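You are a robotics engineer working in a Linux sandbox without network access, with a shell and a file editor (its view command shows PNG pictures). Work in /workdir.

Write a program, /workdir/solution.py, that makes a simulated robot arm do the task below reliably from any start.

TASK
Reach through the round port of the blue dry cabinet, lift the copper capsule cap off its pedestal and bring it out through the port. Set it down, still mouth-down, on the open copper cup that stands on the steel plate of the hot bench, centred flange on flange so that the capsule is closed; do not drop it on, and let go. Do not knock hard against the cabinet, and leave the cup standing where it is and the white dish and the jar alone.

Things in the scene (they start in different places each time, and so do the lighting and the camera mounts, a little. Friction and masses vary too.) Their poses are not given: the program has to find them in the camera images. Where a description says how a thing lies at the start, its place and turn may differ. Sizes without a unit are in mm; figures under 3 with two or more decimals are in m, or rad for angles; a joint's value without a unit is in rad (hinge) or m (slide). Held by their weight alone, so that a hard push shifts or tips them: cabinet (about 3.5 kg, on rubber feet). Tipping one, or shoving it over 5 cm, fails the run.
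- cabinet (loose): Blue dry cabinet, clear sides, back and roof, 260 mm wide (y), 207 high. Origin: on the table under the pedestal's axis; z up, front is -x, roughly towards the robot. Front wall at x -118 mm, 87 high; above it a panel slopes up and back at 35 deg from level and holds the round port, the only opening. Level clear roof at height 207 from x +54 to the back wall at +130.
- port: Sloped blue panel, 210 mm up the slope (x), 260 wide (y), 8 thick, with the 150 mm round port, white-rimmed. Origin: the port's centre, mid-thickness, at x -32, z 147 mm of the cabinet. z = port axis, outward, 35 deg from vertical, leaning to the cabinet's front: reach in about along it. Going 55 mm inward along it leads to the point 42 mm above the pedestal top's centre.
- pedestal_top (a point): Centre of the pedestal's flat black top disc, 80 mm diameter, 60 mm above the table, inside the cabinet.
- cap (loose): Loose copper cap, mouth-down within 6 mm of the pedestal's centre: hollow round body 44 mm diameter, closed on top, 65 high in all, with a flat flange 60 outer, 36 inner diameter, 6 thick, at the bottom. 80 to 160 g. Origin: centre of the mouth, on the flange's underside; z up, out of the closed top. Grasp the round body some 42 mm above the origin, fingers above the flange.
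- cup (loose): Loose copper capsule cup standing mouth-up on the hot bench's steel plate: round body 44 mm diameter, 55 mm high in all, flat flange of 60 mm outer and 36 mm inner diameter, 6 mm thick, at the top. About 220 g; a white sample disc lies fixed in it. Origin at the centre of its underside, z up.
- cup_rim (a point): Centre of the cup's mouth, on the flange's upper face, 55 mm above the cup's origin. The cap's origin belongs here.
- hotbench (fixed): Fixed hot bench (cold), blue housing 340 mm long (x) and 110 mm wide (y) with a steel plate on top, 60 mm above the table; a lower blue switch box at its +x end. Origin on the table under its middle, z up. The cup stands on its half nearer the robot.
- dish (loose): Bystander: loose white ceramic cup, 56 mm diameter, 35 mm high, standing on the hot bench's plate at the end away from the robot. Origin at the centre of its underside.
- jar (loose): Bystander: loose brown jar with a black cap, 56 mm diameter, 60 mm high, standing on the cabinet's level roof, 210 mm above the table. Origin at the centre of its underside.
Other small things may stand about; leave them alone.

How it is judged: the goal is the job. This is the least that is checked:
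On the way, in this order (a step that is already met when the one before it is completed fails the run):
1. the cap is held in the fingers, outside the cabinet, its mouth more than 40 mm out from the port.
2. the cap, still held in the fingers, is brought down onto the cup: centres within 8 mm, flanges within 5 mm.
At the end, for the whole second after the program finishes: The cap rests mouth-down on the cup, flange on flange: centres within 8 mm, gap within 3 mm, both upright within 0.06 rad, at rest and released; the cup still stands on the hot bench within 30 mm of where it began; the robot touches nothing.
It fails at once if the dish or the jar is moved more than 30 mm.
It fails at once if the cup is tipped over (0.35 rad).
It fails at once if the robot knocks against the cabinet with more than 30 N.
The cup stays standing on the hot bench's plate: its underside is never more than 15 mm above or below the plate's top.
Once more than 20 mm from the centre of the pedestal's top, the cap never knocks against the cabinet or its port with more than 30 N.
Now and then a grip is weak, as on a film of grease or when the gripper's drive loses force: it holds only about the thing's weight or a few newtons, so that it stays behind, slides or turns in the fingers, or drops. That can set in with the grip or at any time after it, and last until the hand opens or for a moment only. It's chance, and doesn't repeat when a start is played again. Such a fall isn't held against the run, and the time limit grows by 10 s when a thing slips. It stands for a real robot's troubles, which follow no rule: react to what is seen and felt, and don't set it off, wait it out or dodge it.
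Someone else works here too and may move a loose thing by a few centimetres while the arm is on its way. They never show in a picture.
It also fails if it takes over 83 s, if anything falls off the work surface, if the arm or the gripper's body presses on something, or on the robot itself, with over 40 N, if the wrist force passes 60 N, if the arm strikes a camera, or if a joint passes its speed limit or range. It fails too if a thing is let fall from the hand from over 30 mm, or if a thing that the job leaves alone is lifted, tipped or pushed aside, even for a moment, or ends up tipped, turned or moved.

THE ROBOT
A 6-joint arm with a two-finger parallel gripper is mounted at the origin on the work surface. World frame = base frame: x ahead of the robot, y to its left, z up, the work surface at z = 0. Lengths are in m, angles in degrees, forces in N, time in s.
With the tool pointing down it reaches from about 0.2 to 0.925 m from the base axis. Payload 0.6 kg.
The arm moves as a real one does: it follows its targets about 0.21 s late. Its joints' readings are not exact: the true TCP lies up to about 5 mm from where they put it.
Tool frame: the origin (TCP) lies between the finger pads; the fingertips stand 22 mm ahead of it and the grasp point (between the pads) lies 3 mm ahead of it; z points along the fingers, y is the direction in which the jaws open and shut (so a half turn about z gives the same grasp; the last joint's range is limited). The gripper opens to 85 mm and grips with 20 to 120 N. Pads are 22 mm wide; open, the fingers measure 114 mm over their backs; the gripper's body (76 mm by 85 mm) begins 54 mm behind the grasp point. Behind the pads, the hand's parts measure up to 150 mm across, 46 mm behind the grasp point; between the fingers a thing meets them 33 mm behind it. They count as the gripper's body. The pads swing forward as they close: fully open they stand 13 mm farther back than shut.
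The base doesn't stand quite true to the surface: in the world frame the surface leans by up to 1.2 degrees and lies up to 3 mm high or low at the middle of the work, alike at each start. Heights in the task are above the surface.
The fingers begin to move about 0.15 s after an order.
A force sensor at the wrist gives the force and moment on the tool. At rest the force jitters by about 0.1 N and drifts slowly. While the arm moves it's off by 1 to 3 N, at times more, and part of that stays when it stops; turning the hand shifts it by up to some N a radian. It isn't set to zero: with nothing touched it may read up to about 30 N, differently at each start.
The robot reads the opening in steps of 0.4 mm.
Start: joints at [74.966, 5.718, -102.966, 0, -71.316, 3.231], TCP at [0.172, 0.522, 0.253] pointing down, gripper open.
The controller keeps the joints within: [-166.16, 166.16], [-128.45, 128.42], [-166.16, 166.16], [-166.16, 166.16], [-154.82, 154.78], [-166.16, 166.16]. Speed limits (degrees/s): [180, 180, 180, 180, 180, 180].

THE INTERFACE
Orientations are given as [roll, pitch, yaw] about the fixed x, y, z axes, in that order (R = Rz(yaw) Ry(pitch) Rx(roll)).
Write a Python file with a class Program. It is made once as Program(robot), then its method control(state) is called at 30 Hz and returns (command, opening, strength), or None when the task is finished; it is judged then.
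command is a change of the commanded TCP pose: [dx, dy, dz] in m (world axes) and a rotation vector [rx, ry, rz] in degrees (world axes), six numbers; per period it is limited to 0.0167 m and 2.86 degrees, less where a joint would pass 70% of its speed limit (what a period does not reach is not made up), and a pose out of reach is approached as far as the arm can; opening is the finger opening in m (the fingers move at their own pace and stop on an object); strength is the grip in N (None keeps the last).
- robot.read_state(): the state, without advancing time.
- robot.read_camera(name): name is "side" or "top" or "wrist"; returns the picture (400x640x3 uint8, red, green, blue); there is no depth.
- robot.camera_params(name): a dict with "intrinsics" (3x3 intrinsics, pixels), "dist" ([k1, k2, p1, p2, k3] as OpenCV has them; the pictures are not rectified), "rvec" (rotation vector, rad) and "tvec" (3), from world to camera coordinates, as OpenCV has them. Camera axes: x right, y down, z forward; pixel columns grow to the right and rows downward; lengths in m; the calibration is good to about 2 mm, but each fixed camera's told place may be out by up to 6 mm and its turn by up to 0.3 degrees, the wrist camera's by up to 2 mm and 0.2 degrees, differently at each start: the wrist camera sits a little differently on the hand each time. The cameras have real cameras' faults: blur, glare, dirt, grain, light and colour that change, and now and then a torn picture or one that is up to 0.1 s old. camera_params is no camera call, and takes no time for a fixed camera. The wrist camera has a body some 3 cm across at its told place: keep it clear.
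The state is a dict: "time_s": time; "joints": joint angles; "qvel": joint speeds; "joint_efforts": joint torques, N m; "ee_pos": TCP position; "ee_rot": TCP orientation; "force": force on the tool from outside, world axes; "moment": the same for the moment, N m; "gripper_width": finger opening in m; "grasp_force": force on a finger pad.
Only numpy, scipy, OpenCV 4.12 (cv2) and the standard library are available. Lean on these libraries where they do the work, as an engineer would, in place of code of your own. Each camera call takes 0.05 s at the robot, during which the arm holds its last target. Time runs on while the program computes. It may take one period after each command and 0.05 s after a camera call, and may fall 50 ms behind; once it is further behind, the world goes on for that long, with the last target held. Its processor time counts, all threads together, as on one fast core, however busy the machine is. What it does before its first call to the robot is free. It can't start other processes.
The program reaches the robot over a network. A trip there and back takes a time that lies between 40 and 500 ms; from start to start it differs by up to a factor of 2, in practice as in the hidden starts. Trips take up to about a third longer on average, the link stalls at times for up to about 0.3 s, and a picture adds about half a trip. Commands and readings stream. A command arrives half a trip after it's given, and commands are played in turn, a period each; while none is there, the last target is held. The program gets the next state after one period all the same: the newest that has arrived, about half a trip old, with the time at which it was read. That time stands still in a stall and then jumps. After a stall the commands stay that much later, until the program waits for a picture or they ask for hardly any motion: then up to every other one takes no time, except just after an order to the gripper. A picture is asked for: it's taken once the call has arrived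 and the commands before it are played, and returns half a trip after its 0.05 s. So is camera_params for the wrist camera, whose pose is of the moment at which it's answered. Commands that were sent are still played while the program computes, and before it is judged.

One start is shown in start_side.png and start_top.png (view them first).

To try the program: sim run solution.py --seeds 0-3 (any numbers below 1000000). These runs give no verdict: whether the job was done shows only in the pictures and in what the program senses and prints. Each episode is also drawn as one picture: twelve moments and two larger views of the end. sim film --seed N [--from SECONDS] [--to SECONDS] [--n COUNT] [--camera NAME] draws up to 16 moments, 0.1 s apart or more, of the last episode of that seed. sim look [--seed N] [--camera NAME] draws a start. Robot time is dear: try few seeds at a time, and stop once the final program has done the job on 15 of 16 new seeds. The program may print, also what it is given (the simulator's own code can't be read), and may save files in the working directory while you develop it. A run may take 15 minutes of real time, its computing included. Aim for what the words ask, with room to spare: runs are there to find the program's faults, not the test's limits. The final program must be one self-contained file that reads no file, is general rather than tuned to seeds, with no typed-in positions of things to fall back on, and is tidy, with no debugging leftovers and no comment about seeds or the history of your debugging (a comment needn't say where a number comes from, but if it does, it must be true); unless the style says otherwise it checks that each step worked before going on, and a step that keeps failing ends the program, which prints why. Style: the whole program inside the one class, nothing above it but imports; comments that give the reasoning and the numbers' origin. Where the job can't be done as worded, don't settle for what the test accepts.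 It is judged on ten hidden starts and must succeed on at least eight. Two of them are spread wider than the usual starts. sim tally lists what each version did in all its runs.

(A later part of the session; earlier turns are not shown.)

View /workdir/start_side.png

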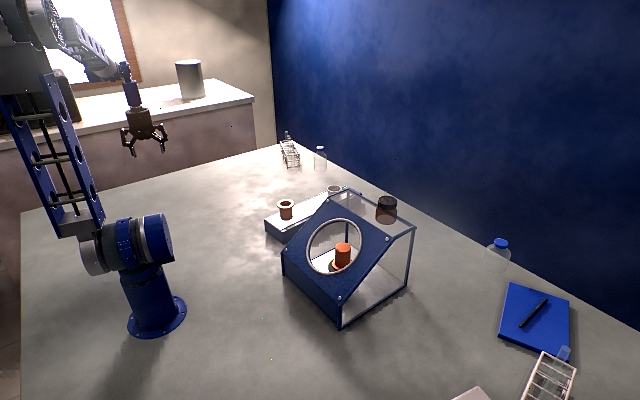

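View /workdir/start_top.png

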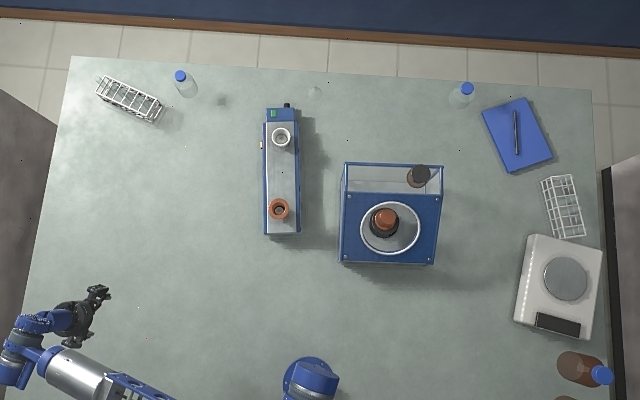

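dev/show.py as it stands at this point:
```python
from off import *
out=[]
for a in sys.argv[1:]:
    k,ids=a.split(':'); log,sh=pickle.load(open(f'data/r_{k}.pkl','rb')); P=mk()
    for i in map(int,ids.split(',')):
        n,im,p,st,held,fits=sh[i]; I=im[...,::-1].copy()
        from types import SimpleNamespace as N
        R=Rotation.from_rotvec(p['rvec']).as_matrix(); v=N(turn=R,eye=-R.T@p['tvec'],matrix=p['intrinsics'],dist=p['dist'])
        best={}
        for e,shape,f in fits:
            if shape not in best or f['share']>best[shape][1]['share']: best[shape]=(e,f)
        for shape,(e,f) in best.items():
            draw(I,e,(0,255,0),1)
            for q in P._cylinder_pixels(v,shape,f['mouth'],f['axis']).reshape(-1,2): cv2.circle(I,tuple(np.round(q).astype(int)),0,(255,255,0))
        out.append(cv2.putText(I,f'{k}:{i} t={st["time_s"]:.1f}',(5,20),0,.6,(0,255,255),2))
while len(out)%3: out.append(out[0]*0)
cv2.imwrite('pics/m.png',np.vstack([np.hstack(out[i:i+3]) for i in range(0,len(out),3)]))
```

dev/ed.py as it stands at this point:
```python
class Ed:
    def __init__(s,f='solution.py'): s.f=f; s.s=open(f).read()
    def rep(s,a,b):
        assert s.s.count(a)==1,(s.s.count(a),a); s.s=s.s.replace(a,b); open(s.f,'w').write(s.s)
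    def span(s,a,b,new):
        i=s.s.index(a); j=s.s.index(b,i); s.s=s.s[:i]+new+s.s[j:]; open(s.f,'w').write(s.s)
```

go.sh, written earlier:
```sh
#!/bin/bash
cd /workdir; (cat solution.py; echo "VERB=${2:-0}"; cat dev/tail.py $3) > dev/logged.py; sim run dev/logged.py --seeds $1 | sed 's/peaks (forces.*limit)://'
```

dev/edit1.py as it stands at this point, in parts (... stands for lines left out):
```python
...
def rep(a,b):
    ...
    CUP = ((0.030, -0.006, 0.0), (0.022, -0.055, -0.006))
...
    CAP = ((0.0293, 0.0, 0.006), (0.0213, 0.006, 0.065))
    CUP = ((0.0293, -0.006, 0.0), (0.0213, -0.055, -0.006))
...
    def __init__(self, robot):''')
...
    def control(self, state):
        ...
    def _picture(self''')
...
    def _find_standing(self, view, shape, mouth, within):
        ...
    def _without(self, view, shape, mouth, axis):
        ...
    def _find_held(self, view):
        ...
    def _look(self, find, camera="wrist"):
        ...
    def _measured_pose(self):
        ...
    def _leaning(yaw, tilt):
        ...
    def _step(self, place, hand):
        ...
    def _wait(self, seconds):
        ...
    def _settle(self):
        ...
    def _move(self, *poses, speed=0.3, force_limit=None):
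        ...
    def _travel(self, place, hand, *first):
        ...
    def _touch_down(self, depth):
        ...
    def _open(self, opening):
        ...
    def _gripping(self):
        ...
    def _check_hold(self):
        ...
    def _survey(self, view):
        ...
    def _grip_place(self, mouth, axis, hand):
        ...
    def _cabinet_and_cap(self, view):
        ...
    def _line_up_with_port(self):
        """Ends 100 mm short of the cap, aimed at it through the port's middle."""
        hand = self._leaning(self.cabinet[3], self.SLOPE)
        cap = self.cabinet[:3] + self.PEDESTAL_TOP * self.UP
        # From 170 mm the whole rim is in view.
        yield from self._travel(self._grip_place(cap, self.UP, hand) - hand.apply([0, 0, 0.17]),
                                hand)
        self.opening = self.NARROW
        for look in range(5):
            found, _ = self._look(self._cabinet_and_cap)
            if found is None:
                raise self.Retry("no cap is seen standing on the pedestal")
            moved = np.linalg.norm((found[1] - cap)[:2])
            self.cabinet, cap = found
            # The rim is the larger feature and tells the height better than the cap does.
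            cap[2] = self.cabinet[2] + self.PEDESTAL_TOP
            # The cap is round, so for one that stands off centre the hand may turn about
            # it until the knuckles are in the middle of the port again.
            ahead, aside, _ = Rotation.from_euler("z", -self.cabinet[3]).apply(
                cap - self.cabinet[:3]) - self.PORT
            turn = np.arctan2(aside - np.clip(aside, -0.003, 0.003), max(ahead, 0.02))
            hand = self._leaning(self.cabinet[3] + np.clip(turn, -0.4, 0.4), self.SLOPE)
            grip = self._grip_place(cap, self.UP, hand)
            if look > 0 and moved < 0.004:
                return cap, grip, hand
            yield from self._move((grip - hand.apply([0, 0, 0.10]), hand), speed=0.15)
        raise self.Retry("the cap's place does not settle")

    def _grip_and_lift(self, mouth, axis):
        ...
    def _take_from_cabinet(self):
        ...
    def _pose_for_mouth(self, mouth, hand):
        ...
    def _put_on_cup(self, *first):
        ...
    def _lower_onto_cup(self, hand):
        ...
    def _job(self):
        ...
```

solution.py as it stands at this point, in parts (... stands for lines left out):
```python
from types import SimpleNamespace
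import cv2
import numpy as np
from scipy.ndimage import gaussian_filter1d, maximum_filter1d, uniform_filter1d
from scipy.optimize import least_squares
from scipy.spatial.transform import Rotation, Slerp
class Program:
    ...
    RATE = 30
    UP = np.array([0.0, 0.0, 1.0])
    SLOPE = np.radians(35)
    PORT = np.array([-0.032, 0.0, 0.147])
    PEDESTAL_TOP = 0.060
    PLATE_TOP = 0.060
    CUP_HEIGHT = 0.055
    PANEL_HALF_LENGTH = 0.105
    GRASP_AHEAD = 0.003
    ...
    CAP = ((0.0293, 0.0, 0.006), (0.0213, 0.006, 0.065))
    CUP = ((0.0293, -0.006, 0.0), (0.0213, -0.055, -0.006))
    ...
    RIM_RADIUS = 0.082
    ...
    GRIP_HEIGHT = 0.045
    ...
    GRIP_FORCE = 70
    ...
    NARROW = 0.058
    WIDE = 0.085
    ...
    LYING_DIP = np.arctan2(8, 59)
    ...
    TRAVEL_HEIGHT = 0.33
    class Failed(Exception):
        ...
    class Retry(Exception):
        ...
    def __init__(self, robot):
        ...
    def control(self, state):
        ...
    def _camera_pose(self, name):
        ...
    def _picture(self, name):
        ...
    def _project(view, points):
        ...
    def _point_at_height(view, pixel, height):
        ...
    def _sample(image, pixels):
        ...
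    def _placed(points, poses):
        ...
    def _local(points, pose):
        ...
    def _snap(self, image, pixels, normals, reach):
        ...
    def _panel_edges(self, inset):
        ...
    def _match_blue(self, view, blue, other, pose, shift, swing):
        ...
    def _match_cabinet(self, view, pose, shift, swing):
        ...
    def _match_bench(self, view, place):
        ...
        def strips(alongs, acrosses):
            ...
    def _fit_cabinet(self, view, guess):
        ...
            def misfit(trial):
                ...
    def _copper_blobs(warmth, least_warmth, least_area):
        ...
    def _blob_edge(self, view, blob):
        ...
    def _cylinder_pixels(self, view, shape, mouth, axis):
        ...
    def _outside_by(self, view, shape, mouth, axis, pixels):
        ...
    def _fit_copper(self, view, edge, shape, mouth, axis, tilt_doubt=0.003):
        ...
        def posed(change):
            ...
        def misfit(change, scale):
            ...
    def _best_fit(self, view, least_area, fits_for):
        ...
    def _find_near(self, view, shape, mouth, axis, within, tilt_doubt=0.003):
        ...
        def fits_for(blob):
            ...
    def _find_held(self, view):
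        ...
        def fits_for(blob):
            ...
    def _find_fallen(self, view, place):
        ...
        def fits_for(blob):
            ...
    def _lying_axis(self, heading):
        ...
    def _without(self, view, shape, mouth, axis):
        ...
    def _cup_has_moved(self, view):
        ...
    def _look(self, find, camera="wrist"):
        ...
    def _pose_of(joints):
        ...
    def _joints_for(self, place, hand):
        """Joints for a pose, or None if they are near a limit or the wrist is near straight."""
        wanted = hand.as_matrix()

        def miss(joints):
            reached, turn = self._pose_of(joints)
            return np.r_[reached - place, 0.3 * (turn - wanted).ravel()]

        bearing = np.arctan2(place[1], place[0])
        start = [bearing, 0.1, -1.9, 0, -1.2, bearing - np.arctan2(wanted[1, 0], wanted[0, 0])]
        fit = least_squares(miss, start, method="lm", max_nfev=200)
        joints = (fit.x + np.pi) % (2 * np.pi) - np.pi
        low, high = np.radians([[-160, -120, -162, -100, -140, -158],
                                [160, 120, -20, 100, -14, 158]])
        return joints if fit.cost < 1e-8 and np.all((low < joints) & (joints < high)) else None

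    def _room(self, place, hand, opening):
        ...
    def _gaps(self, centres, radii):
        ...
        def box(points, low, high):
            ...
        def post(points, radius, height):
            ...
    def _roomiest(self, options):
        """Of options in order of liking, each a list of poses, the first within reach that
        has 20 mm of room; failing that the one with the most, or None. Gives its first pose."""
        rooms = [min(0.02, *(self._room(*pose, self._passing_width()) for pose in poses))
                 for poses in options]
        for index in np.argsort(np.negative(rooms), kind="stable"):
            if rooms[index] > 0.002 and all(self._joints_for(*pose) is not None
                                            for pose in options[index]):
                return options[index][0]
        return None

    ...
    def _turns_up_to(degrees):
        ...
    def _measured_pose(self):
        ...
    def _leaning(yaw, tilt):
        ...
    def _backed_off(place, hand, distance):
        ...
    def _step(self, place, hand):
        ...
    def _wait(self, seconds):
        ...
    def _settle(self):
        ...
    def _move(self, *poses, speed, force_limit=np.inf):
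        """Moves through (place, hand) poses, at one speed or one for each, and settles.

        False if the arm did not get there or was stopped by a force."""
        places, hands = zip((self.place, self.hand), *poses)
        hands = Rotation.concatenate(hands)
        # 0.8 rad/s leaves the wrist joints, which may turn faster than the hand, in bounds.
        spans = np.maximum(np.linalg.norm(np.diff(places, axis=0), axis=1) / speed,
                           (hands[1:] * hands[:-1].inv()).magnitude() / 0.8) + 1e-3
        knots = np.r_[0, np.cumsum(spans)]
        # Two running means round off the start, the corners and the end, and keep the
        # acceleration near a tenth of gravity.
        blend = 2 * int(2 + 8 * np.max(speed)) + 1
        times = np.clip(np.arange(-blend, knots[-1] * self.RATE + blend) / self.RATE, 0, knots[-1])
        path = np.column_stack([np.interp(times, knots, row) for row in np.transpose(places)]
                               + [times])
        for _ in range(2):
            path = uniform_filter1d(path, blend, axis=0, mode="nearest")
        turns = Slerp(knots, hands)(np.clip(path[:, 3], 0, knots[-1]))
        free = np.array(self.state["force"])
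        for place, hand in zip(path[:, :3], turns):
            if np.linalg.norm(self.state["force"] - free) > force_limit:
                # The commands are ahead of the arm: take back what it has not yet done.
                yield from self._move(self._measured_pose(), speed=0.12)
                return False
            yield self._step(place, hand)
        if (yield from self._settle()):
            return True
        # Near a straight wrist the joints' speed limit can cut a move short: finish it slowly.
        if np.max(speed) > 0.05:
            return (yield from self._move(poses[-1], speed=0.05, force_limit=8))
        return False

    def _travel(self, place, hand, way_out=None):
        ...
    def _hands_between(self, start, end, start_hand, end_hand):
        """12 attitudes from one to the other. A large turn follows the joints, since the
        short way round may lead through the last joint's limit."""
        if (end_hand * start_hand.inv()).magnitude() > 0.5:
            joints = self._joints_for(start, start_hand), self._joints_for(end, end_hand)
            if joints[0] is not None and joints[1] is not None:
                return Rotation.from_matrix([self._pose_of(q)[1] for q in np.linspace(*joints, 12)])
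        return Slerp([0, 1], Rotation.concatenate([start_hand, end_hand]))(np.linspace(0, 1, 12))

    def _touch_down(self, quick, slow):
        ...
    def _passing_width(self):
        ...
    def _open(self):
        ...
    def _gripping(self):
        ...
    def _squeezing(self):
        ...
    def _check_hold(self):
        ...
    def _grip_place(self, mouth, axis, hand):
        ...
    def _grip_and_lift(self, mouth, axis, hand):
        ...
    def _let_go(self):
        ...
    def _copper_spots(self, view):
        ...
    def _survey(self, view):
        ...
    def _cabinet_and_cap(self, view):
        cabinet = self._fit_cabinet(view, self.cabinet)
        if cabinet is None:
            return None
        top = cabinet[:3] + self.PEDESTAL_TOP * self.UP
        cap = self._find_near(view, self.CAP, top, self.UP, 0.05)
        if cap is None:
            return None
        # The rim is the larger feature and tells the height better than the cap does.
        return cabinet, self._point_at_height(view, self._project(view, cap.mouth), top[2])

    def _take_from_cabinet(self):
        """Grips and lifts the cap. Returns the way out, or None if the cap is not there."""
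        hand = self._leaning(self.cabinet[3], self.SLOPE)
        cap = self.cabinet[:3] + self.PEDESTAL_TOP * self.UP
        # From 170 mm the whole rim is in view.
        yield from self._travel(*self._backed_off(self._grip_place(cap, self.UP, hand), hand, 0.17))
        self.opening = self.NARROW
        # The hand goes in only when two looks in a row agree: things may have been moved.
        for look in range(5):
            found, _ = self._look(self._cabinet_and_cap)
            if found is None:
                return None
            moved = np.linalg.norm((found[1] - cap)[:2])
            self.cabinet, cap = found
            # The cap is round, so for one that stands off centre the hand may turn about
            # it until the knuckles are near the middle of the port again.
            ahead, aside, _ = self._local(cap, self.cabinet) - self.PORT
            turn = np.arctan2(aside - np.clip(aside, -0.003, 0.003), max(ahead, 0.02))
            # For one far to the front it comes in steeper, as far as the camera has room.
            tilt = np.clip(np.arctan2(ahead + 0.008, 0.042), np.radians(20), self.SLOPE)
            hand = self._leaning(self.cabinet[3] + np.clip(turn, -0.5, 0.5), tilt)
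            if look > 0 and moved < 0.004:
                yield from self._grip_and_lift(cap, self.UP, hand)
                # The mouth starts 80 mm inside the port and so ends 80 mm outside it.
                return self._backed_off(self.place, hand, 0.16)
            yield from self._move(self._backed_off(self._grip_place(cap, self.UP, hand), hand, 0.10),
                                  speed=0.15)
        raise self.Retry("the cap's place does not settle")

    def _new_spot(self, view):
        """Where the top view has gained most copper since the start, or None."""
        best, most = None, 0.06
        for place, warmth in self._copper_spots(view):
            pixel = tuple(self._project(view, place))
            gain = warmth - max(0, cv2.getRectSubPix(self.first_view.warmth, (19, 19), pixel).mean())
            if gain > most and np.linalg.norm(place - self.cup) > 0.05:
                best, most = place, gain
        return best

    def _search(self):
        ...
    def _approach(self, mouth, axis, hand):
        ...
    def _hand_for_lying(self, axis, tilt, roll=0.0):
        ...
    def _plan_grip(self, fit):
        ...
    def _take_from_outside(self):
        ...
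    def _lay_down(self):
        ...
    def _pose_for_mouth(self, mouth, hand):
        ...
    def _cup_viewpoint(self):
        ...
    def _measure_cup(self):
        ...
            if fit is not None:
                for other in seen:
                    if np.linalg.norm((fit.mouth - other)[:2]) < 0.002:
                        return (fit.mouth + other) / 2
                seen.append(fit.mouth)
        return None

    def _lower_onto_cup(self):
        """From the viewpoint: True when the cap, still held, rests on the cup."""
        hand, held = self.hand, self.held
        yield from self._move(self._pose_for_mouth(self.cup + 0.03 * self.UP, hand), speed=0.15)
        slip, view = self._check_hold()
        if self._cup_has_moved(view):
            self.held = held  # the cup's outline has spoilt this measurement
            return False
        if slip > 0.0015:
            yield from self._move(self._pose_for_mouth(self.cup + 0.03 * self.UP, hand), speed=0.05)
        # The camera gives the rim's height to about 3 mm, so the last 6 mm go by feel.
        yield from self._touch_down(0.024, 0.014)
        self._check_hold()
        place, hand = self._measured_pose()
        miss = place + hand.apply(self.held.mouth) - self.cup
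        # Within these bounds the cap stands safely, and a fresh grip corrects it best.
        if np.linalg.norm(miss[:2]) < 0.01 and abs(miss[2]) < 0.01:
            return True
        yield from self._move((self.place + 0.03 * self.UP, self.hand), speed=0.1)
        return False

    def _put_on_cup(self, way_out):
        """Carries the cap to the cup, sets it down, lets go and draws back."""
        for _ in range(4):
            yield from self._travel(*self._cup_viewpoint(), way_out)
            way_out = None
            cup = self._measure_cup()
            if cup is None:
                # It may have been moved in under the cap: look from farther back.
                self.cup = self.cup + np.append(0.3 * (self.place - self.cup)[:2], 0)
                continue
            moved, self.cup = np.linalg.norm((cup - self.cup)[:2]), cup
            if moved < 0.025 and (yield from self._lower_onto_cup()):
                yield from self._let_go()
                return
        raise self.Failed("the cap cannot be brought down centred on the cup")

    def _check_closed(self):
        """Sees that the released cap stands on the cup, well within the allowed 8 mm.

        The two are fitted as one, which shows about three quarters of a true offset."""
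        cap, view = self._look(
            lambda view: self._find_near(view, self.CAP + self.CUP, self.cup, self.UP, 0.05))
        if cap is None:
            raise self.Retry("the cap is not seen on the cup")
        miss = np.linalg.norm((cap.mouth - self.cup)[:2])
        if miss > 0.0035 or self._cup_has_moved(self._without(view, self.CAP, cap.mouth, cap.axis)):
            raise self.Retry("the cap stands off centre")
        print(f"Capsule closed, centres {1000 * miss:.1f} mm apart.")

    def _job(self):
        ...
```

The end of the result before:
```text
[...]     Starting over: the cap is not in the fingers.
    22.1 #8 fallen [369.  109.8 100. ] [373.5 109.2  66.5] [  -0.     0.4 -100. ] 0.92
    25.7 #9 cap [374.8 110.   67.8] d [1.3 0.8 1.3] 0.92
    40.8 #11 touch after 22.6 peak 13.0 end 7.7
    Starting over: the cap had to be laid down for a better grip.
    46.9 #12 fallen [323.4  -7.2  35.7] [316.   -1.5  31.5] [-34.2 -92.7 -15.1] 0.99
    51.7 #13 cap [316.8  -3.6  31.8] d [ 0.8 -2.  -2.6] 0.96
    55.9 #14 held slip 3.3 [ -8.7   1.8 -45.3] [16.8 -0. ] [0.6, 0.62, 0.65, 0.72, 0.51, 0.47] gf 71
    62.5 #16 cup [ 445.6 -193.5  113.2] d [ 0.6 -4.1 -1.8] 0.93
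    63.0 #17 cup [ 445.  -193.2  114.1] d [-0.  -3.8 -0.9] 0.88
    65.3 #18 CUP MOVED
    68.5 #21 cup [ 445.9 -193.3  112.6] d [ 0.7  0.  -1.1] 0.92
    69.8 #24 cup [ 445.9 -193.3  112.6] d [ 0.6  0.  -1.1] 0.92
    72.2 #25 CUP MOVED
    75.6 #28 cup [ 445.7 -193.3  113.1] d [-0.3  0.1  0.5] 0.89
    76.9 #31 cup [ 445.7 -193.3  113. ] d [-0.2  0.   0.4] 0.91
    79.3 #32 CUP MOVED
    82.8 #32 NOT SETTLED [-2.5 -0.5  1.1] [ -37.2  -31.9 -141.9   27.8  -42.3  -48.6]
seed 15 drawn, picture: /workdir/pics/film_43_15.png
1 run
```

```bash
cd /workdir; python3 dev/show.py 86802:17,18,19
```

View /workdir/pics/m.png

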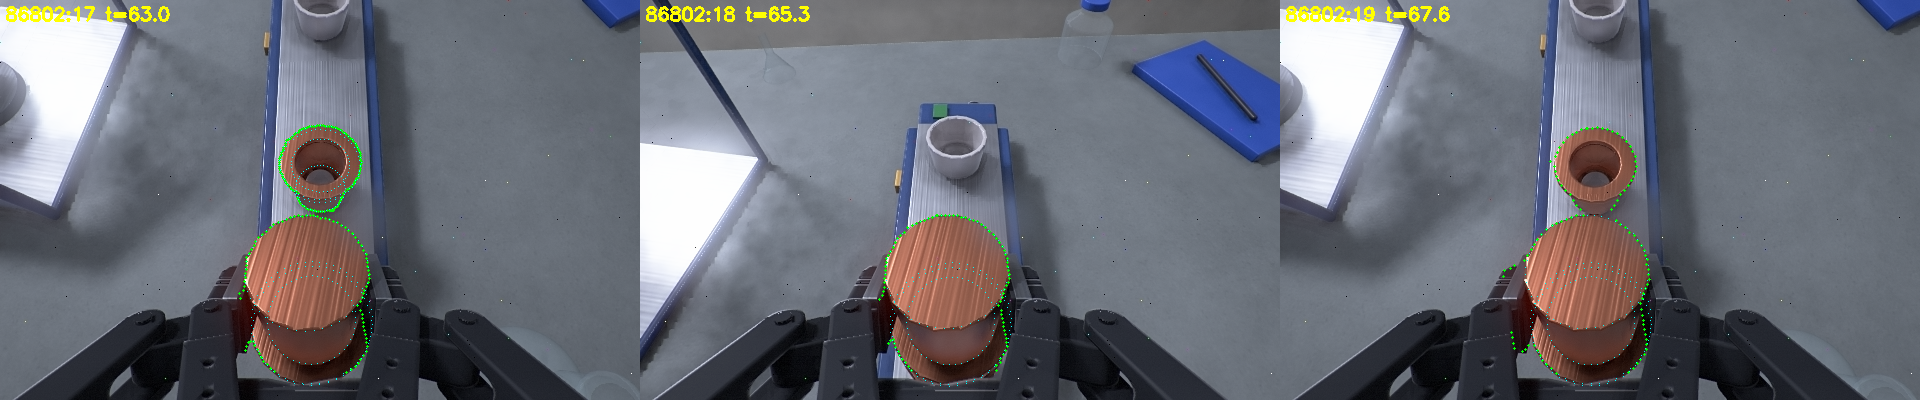

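```bash
cd /workdir; cat > dev/edit8.py <<'E'
from ed import Ed
e=Ed()
e.rep('''"""Joints for a pose, or None if they are near a limit or the wrist is near straight."""''','''"""Joints for a pose, elbow up and wrist bent down; the nearest if out of reach."""''')
e.span("        fit = least_squares(miss, start","    def _room",'''        return self._wrapped(least_squares(miss, start, method="lm", max_nfev=200).x)

    @staticmethod
    def _wrapped(angles):
        return (angles + np.pi) % (2 * np.pi) - np.pi

    def _reachable(self, place, hand):
        """Whether a pose keeps clear of the joints' limits and of a straight wrist."""
        joints = self._joints_for(place, hand)
        low, high = np.radians([[-160, -120, -162, -100, -140, -158],
                                [160, 120, -20, 100, -14, 158]])
        return (np.linalg.norm(self._pose_of(joints)[0] - place) < 1e-4
                and np.all((low < joints) & (joints < high)))

''')
e.rep('''all(self._joints_for(*pose) is not None
                                            for pose in options[index]):''','''all(self._reachable(*pose) for pose in options[index]):''')
e.span("        if (end_hand * start_hand.inv())","        return Slerp([0, 1]",'''        if ((end_hand * start_hand.inv()).magnitude() > 0.5
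                and self._reachable(start, start_hand) and self._reachable(end, end_hand)):
            way = np.linspace(self._joints_for(start, start_hand),
                              self._joints_for(end, end_hand), 12)
            return Rotation.from_matrix([self._pose_of(joints)[1] for joints in way])
''')
e.span("        hands = Rotation.concatenate(hands)\n","        knots =",'''        joints = [self._joints_for(*pose) for pose in zip(places, hands)]
        hands = Rotation.concatenate(hands)
        # The hand turns at up to 0.8 rad/s and a joint at 1.3 rad/s, which is 60% of the
        # speed at which the controller begins to cut commands short.
        spans = np.max([np.linalg.norm(np.diff(places, axis=0), axis=1) / speed,
                        (hands[1:] * hands[:-1].inv()).magnitude() / 0.8,
                        np.abs(self._wrapped(np.diff(joints, axis=0))).max(axis=1) / 1.3],
                       axis=0) + 1e-3
''')
e.rep('''    def _lower_onto_cup(self):
        """From the viewpoint: True when the cap, still held, rests on the cup."""''','''    def _lower_onto_cup(self, cup_is_sure):
        """From the viewpoint: True when the cap, still held, rests on the cup."""''')
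e.rep("        if self._cup_has_moved(view):\n","        if not cup_is_sure and self._cup_has_moved(view):\n")
e.rep('''draws back."""
        for _ in range(4):''','''draws back."""
        tried = False
        for _ in range(4):''')
e.rep('''            if moved < 0.025 and (yield from self._lower_onto_cup()):
                yield from self._let_go()
                return
''','''            if moved > 0.025:
                continue
            # Found in the same place after a try, the cup has not moved: any copper that
            # shows beside the cap is then only its glow on the fingers.
            if (yield from self._lower_onto_cup(cup_is_sure=tried and moved < 0.003)):
                yield from self._let_go()
                return
            tried = True
''')
e.span("        if cap is None:\n            raise self.Retry(\"the cap is not seen on","        print(f\"Capsule",'''        # Taking the cap again and setting it anew needs 26 of the 83 seconds.
        fault = self.Retry if self.state["time_s"] < 56 else self.Failed
        if cap is None:
            raise fault("the cap is not seen on the cup")
        miss = np.linalg.norm((cap.mouth - self.cup)[:2])
        if miss > 0.0035 or self._cup_has_moved(self._without(view, self.CAP, cap.mouth, cap.axis)):
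            raise fault("the cap stands off centre")
''')
e.rep('''            yield from self._move(self._backed_off(self._grip_place(cap, self.UP, hand), hand, 0.10),
                                  speed=0.15)''','''            grip = self._grip_place(cap, self.UP, hand)
            yield from self._move(self._backed_off(grip, hand, 0.10), speed=0.15)''')
e.rep('''            gain = warmth - max(0, cv2.getRectSubPix(self.first_view.warmth, (19, 19), pixel).mean())
''','''            before = cv2.getRectSubPix(self.first_view.warmth, (19, 19), pixel).mean()
            gain = warmth - max(0, before)
''')
E
python3 dev/edit8.py; python3 dev/t8.py; dev/go.sh 30-35
```

```text
speed j5 j6 j3 gap r
[[  77.2  -27.8   98.1 -142.9   26.2  572.4]
 [  76.9  -38.8   97.  -146.    30.1  496. ]
 [  76.7  -19.9   87.3 -130.5   34.4  554.6]
 [  76.3  -25.5   77.1 -132.8   31.8  606.8]
 [  76.2  -30.    85.5 -131.    27.2  702.9]
 [  76.2  -27.7   58.6 -150.2   35.7  458.1]]
[  30.3  -43.     7.5 -153.3   22.4  410.5] [  77.2  -12.4  113.9 -102.8   37.9  808.7]
seed 30: ran (27.03 s, 0.71 s of it while the program computed)
   {'wrist_N': 7.84, 'joint_speed': 0.35}
  printed:
    id 43888
    4.5 #2 cap [655.  135.   57.4] d [ 0.9 -1.6 -1.3] 1.0
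    6.5 #3 cap [653.8 135.1  58.4] d [ 0.3 -1.7  0. ] 0.98
    15.8 #6 cup [ 483.8 -210.6  111.9] d [ 4.5 -1.3 -3.1] 0.8
    16.2 #7 cup [ 484.2 -210.6  111.6] d [ 4.8 -1.3 -3.4] 0.84
    22.6 #8 touch after 28.4 peak 9.2 end 5.4
    25.6 #10 cap [ 483.2 -210.3  114.3] d [-0.8  0.3  2.5] 0.83
    Capsule closed, centres 0.8 mm apart.
seed 31: ran (31.42 s, 0.62 s of it while the program computed)
   {'wrist_N': 6.82, 'joint_speed': 0.4}
  printed:
    id 30018
    5.8 #2 cap [ 492.2 -206.    60.1] d [-2.   1.2 -0.7] 1.0
    8.0 #3 cap [ 492.2 -205.5   61. ] d [-2.2  1.1  0.4] 1.0
    12.2 #4 held slip 1.6 [  2.3  -1.5 -47.8] [ 0. -0.] [0.98, 0.99] gf 71
    18.9 #6 cup [596.5 226.2 113.9] d [-5.9 -7.2 -1.1] 0.97
    19.4 #7 cup [596.5 226.2 114.1] d [-5.9 -7.2 -0.9] 0.97
    26.4 #8 touch after 26.5 peak 8.7 end 8.7
    30.0 #10 cap [596.  225.3 117.1] d [-0.5 -0.8  3.1] 1.0
    Capsule closed, centres 1.0 mm apart.
seed 32: ran (31.8 s, 0.68 s of it while the program computed)
   {'wrist_N': 6.72, 'joint_speed': 0.4}
  printed:
    id 66496
    6.0 #2 cap [ 473.6 -270.8   61.5] d [-1.8 -0.6  1. ] 0.99
    8.3 #3 cap [ 474.4 -270.7   61. ] d [-1.1 -0.9  0.4] 1.0
    19.0 #6 cup [487.6 230.5 115.9] d [  3.9 -13.3   0.9] 0.96
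    19.5 #7 cup [487.5 230.3 116.2] d [  3.8 -13.5   1.2] 0.94
    26.6 #8 touch after 27.1 peak 8.7 end 8.6
    30.4 #10 cap [487.6 229.8 117.6] d [ 0.1 -0.6  1.5] 0.93
    Capsule closed, centres 0.6 mm apart.
seed 33: ran (45.05 s, 0.87 s of it while the program computed)
   {'wrist_N': 6.18, 'joint_speed': 0.4}
  printed:
    id 17068
    5.5 #2 cap [ 514.  -291.7   59.1] d [-0.9 -1.5 -0.7] 0.98
    7.3 #3 cap [ 514.4 -291.4   58.9] d [-1.  -1.7 -0.6] 1.0
    11.1 #4 held slip 1.5 [  3.2  -0.1 -47.3] [ 0. -0.] [0.94, 0.98] gf 16
    The grip is weak: opening to grip again.
    11.8 #5 cap [ 516.  -291.6   59.7] d [ 1.7 -0.3  0.2] 0.86
    13.7 #6 FORCE LOST [ 513.9 -291.1  107.7] 0.042586000000000006
    16.4 #7 touch after 12.0 peak 0.7 end 0.6
    The grip is weak: opening to grip again.
    17.2 #8 cap [ 516.4 -291.8   59.7] d [ 0.4 -0.2  0.2] 0.84
    The grip is weak: opening to grip again.
    19.2 #10 cap [ 516.8 -291.8   59.7] d [0.5 0.1 0.2] 0.98
    Starting over: the grip stays weak.
    23.1 #11 cap [ 517.2 -292.    58.4] d [ 2.2 -2.  -1.6] 1.0
    24.9 #12 cap [ 516.8 -291.8   59.1] d [ 1.5 -1.8 -0.4] 1.0
    34.7 #15 cup [584.4 283.9 114.2] d [ 4.5 -2.9 -0.8] 0.99
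    34.9 #16 cup [584.5 283.8 114.1] d [ 4.6 -3.  -0.9] 0.96
    40.8 #17 touch after 26.5 peak 6.9 end 5.1
    43.6 #19 cap [583.9 283.5 118.2] d [-0.6 -0.4  4. ] 1.0
    Capsule closed, centres 0.7 mm apart.
seed 34: ran (29.62 s, 0.56 s of it while the program computed)
   {'wrist_N': 7.87, 'joint_speed': 0.39}
  printed:
    id 20069
    4.9 #2 cap [622.2 260.2  61.4] d [2.6 4.  0.4] 0.99
    7.1 #3 cap [621.7 260.5  61.8] d [2.4 3.7 1. ] 0.98
    17.6 #6 cup [ 529.3 -237.   109.6] d [-0.1  2.1 -5.4] 0.95
    18.1 #7 cup [ 529.4 -236.8  109.6] d [-0.   2.4 -5.4] 0.94
    24.7 #8 touch after 26.2 peak 9.4 end 9.1
    28.2 #10 cap [ 529.1 -236.9  111.5] d [-0.3  0.   1.9] 1.0
    Capsule closed, centres 0.3 mm apart.
seed 35: ran (28.05 s, 0.67 s of it while the program computed)
   {'wrist_N': 6.4, 'joint_speed': 0.39}
  printed:
    id 78096
    5.8 #2 cap [ 587.6 -336.4   55.5] d [ 1.9  3.4 -0.1] 1.0
    7.8 #3 cap [ 587.7 -336.2   55.6] d [1.7 3.3 0.4] 1.0
    17.4 #6 cup [483.3  95.1 111.9] d [ 1.3 -4.4 -3.1] 0.97
    17.7 #7 cup [483.5  95.1 111.6] d [ 1.4 -4.4 -3.4] 0.96
    23.6 #8 touch after 26.1 peak 7.7 end 6.1
    26.6 #10 cap [483.   94.4 114.4] d [-0.4 -0.6  2.6] 0.98
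    Capsule closed, centres 0.8 mm apart.
seed 30 drawn, picture: /workdir/pics/film_49_30.png
seed 31 drawn, picture: /workdir/pics/film_49_31.png
seed 32 drawn, picture: /workdir/pics/film_49_32.png
seed 33 drawn, picture: /workdir/pics/film_49_33.png
seed 34 drawn, picture: /workdir/pics/film_49_34.png
seed 35 drawn, picture: /workdir/pics/film_49_35.png
6 run
```

```bash
cd /workdir; python3 - <<'E'
import pickle,numpy as np
log,_=pickle.load(open('data/r_17068.pkl','rb')); last=None
for st,p,o in log:
    k=(o,round(st['gripper_width']*1000),round(st['grasp_force']/4))
    if 10<st['time_s']<30 and k!=last: print('%.2f'%st['time_s'],o,'%.1f %.0f'%(st['gripper_width']*1000,st['grasp_force']),end=' | ')
    last=k
E
```

```text
10.19 0.0 58.1 0 | 10.51 0.0 55.7 0 | 10.53 0.0 52.1 0 | 10.57 0.0 47.4 0 | 10.57 0.0 46.2 0 | 10.61 0.0 42.6 71 | 10.73 0.058 42.6 71 | 11.11 0.058 43.0 16 | 11.41 0.058 46.6 0 | 11.44 0.058 51.3 0 | 11.47 0.058 56.1 0 | 11.80 0.058 58.1 0 | 12.21 0.0 58.1 0 | 12.55 0.0 55.7 0 | 12.58 0.0 50.9 0 | 12.62 0.0 45.0 0 | 12.66 0.0 42.2 72 | 13.74 0.0 42.6 23 | 16.43 0.058 42.6 23 | 16.78 0.058 43.4 9 | 16.82 0.058 48.6 0 | 16.86 0.058 53.3 0 | 16.89 0.058 57.3 0 | 17.25 0.058 58.1 0 | 17.60 0.0 58.1 0 | 17.98 0.0 56.5 0 | 17.99 0.0 54.5 0 | 18.02 0.0 49.8 0 | 18.06 0.0 45.0 0 | 18.09 0.0 42.2 72 | 18.21 0.058 42.2 72 | 18.52 0.058 43.4 6 | 18.82 0.058 45.0 0 | 18.86 0.058 49.4 0 | 18.88 0.058 52.9 0 | 18.92 0.058 57.3 0 | 19.25 0.058 58.1 0 | 27.82 0.0 58.1 0 | 28.14 0.0 57.3 0 | 28.18 0.0 52.1 0 | 28.22 0.0 47.4 0 | 28.25 0.0 42.6 35 | 28.32 0.0 42.2 72 |
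```

```bash
cd /workdir; md5sum solution.py; sim run solution.py --seeds 100-107 | sed 's/peaks (forces.*limit)://'
```

```text
a18c0c37d1f0c009cd1e92b87128603c  solution.py
seed 100: ran (27.08 s, 0.55 s of it while the program computed)
   {'wrist_N': 7.91, 'joint_speed': 0.4}
  printed:
    Capsule closed, centres 0.4 mm apart.
seed 101: ran (30.19 s, 0.62 s of it while the program computed)
   {'wrist_N': 7.26, 'joint_speed': 0.39}
  printed:
    Capsule closed, centres 0.7 mm apart.
seed 102: ran (27.52 s, 0.63 s of it while the program computed)
   {'wrist_N': 3.26, 'joint_speed': 0.39}
  printed:
    Capsule closed, centres 0.8 mm apart.
seed 103: ran (33.22 s, 0.59 s of it while the program computed)
   {'wrist_N': 5.95, 'joint_speed': 0.39}
  printed:
    The grip is weak: opening to grip again.
    The grip is weak: opening to grip again.
    Capsule closed, centres 0.7 mm apart.
seed 104: ran (26.33 s, 0.63 s of it while the program computed)
   {'wrist_N': 6.32, 'joint_speed': 0.39}
  printed:
    Capsule closed, centres 0.2 mm apart.
seed 105: ran (26.46 s, 0.62 s of it while the program computed)
   {'wrist_N': 8.1, 'joint_speed': 0.4}
  printed:
    Capsule closed, centres 0.1 mm apart.
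seed 106: ran (29.87 s, 0.64 s of it while the program computed)
   {'wrist_N': 7.22, 'joint_speed': 0.39}
  printed:
    Capsule closed, centres 0.2 mm apart.
seed 107: ran (26.14 s, 0.62 s of it while the program computed)
   {'wrist_N': 6.78, 'joint_speed': 0.4}
  printed:
    Capsule closed, centres 0.2 mm apart.
seed 100 drawn, picture: /workdir/pics/film_57_100.png
seed 101 drawn, picture: /workdir/pics/film_57_101.png
seed 102 drawn, picture: /workdir/pics/film_57_102.png
seed 103 drawn, picture: /workdir/pics/film_57_103.png
seed 104 drawn, picture: /workdir/pics/film_57_104.png
seed 105 drawn, picture: /workdir/pics/film_57_105.png
seed 106 drawn, picture: /workdir/pics/film_57_106.png
seed 107 drawn, picture: /workdir/pics/film_57_107.png
8 run
```

```bash
cd /workdir; sim run solution.py --seeds 108-115 | sed 's/peaks (forces.*limit)://' | grep -v drawn
python3 - <<'E'
import cv2,glob,numpy as np
o=[]
for s in range(100,116):
    im=cv2.imread(glob.glob(f'/workdir/pics/film_*_{s}.png')[0])
    w=im[675:1075,170:430]; sd=cv2.resize(im[500:650,990:1160],(227,200),interpolation=cv2.INTER_CUBIC); tp=cv2.resize(im[760:1060,730:1070],(227,200))
    o.append(cv2.putText(np.hstack([w,np.vstack([sd,tp])]),str(s),(5,20),0,.7,(0,255,255),2))
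cv2.imwrite('/workdir/pics/m.png',np.vstack([np.hstack(o[i:i+4]) for i in range(0,16,4)]))
E
sim film --seed 102 --from 19 --to 27.5 --n 8 --camera wrist
```

View /workdir/pics/m.png

```text
seed 108: ran (27.37 s, 0.61 s of it while the program computed)
   {'wrist_N': 8.96, 'joint_speed': 0.4}
  printed:
    Capsule closed, centres 0.7 mm apart.
seed 109: ran (27.62 s, 0.55 s of it while the program computed)
   {'wrist_N': 6.59, 'joint_speed': 0.39}
  printed:
    Capsule closed, centres 1.0 mm apart.
seed 110: ran (26.66 s, 0.74 s of it while the program computed)
   {'wrist_N': 6.1, 'joint_speed': 0.35}
  printed:
    Capsule closed, centres 0.9 mm apart.
seed 111: ran (28.93 s, 0.5 s of it while the program computed)
   {'wrist_N': 8.36, 'joint_speed': 0.4}
  printed:
    Capsule closed, centres 0.8 mm apart.
seed 112: ran (30.12 s, 0.66 s of it while the program computed)
   {'wrist_N': 7.54, 'joint_speed': 0.39}
  printed:
    Capsule closed, centres 0.4 mm apart.
seed 113: ran (28.41 s, 0.67 s of it while the program computed)
   {'wrist_N': 6.99, 'joint_speed': 0.33}
  printed:
    Capsule closed, centres 0.5 mm apart.
seed 114: ran (31.5 s, 0.67 s of it while the program computed)
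   {'wrist_N': 6.49, 'joint_speed': 0.42}
  printed:
    Capsule closed, centres 0.8 mm apart.
seed 115: ran (36.33 s, 0.65 s of it while the program computed)
   {'wrist_N': 7.3, 'joint_speed': 0.4}
  printed:
    The grip is weak: opening to grip again.
    Capsule closed, centres 0.1 mm apart.
8 run
picture: /workdir/pics/part_0_102.png
```

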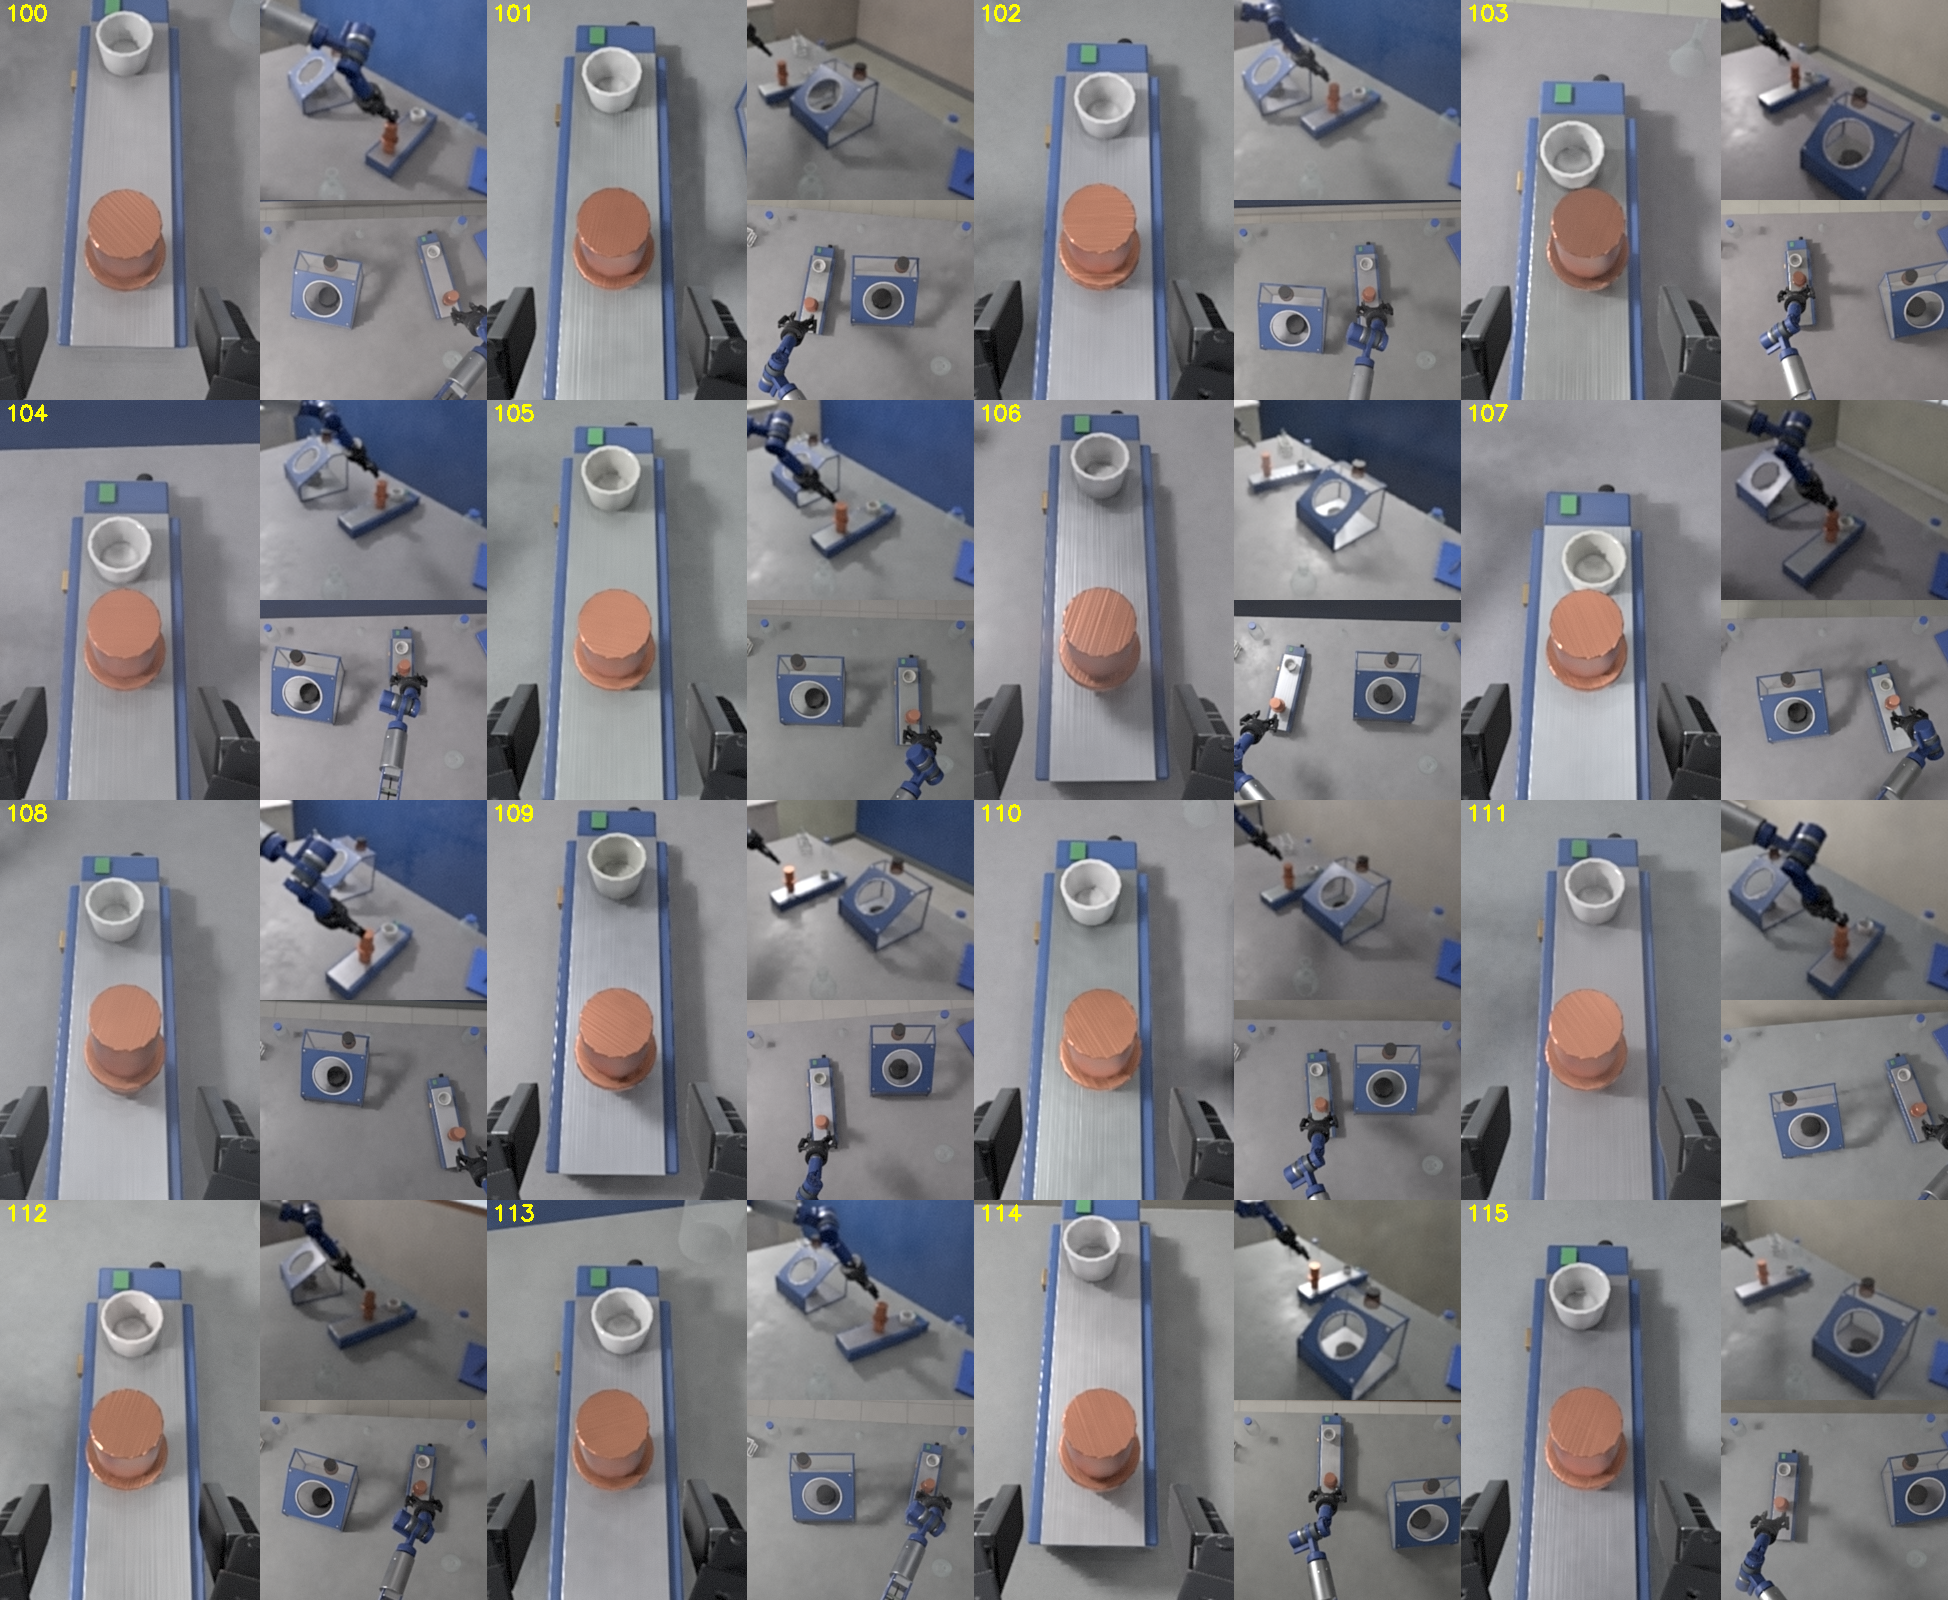

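```bash
cd /workdir; sim film --seed 102 --from 20.5 --to 25.75 --n 16 --camera wrist; ls -t pics | head -3
python3 - <<'E'
import pickle,numpy as np
# force noise during the descent, before contact, in the logged runs
for k in (43888,30018,66496,17068,20069,78096,22871,9873,81876,77182,30609,16173):
    log,sh=pickle.load(open(f'data/r_{k}.pkl','rb')); a,b=sh[-3][3]['time_s'],sh[-2][3]['time_s']
    L=[s for s,p,o in log if a<s['time_s']<b]; F=np.array([s['force'][2] for s in L]); Z=np.array([s['ee_pos'][2] for s in L]); F-=F[:5].mean()
    print(k,'free max %.1f'%F[Z>Z[-1]+.002].max(),'at picture %.1f'%(sh[-2][3]['force'][2]-np.mean([s['force'][2] for s in L[:5]])))
E
```

```text
picture: /workdir/pics/part_1_102.png
part_1_102.png
part_0_102.png
m.png
43888 free max 1.0 at picture 2.9
30018 free max 0.8 at picture 4.3
66496 free max 0.9 at picture 4.3
17068 free max 0.7 at picture 3.8
20069 free max 0.7 at picture 2.8
78096 free max 0.7 at picture 4.3
22871 free max 0.7 at picture 3.2
9873 free max 0.7 at picture 3.6
81876 free max 0.7 at picture 2.9
77182 free max 0.7 at picture 4.7
30609 free max 0.6 at picture 3.1
16173 free max 0.6 at picture 4.1
```

View /workdir/pics/part_1_102.png

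```bash
cd /workdir; sim tally; md5sum solution.py; awk 'length>100' solution.py; wc -l solution.py; grep -n -i "seed\|open(" solution.py
```

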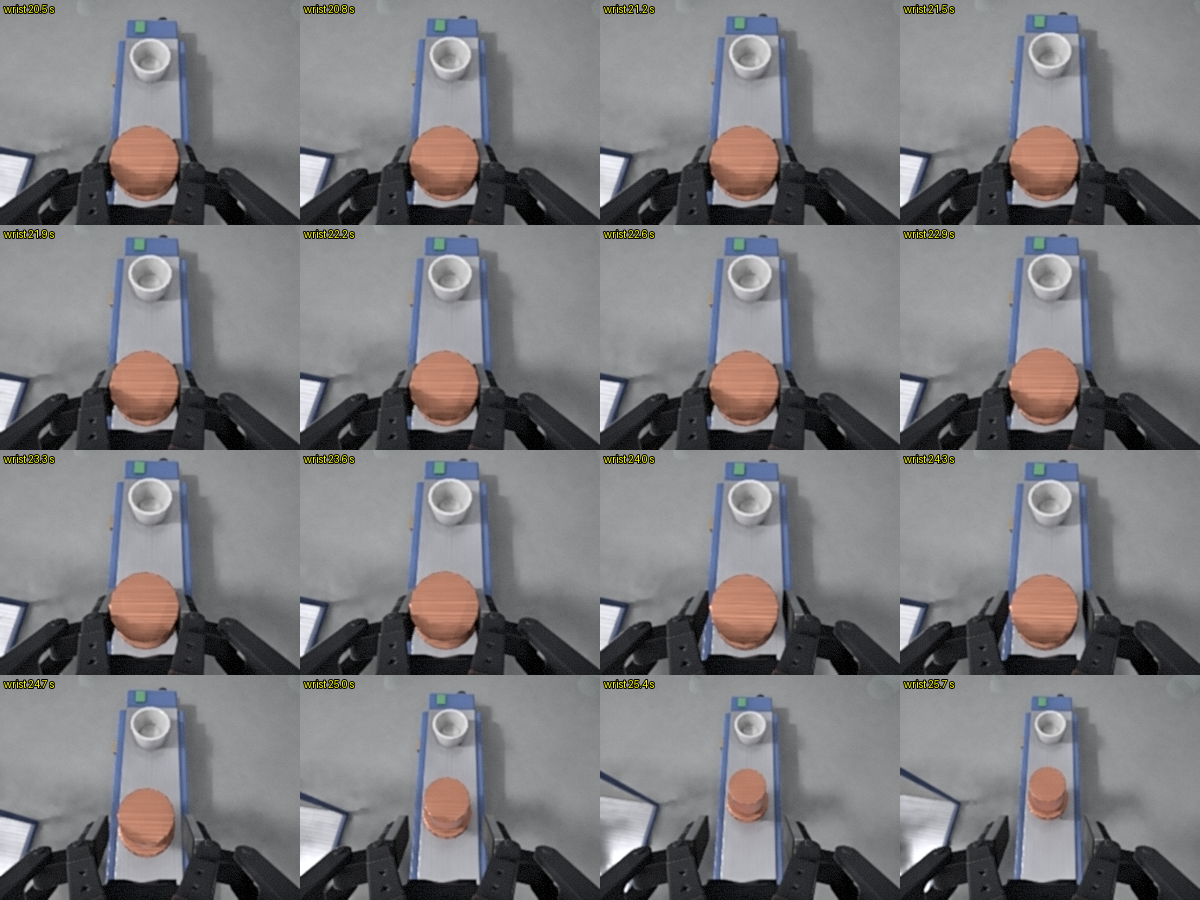

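```text
versions 1-1: 12 runs
version 2, dev/probe1.py: 3 runs, on seeds 3-4,11; peak wrist force 3 N, highest fall 0 mm, largest shift of a thing to be left alone 0 mm
version 3, dev/logged.py: 4 runs, on seeds 0-3; peak wrist force 10 N, highest fall 0 mm, largest shift of a thing to be left alone 0 mm
version 4, dev/logged.py: 6 runs, on seeds 4-9; peak wrist force 7 N, highest fall 0 mm, largest shift of a thing to be left alone 0 mm
version 5, dev/logged.py: 4 runs, on seeds 12-15; peak wrist force 6 N, highest fall 146 mm, largest shift of a thing to be left alone 0 mm
version 6, dev/logged.py: 4 runs, on seeds 13-16; peak wrist force 8 N, highest fall 156 mm, largest shift of a thing to be left alone 0 mm
version 7, dev/logged.py: 2 runs, on seeds 14-15; peak wrist force 6 N, highest fall 144 mm, largest shift of a thing to be left alone 0 mm
version 8, dev/logged.py: 3 runs, on seeds 17-19; peak wrist force 8 N, highest fall 0 mm, largest shift of a thing to be left alone 0 mm
version 9, dev/logged.py: 2 runs, on seeds 14-15; peak wrist force 10 N, highest fall 144 mm, largest shift of a thing to be left alone 0 mm
version 10, dev/logged.py: 2 runs, on seeds 20-21; peak wrist force 7 N, highest fall 0 mm, largest shift of a thing to be left alone 0 mm
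version 11, dev/logged.py: 1 runs, on seeds 15; peak wrist force 11 N, highest fall 144 mm, largest shift of a thing to be left alone 0 mm
version 12, dev/logged.py: 6 runs, on seeds 30-35; peak wrist force 8 N, highest fall 0 mm, largest shift of a thing to be left alone 0 mm
version 13, solution.py as it stands: 16 runs, on seeds 100-115; peak wrist force 9 N, highest fall 0 mm, largest shift of a thing to be left alone 0 mm
a18c0c37d1f0c009cd1e92b87128603c  solution.py
1018 solution.py
638:    def _open(self):
700:            yield from self._open()
710:        yield from self._open()
```

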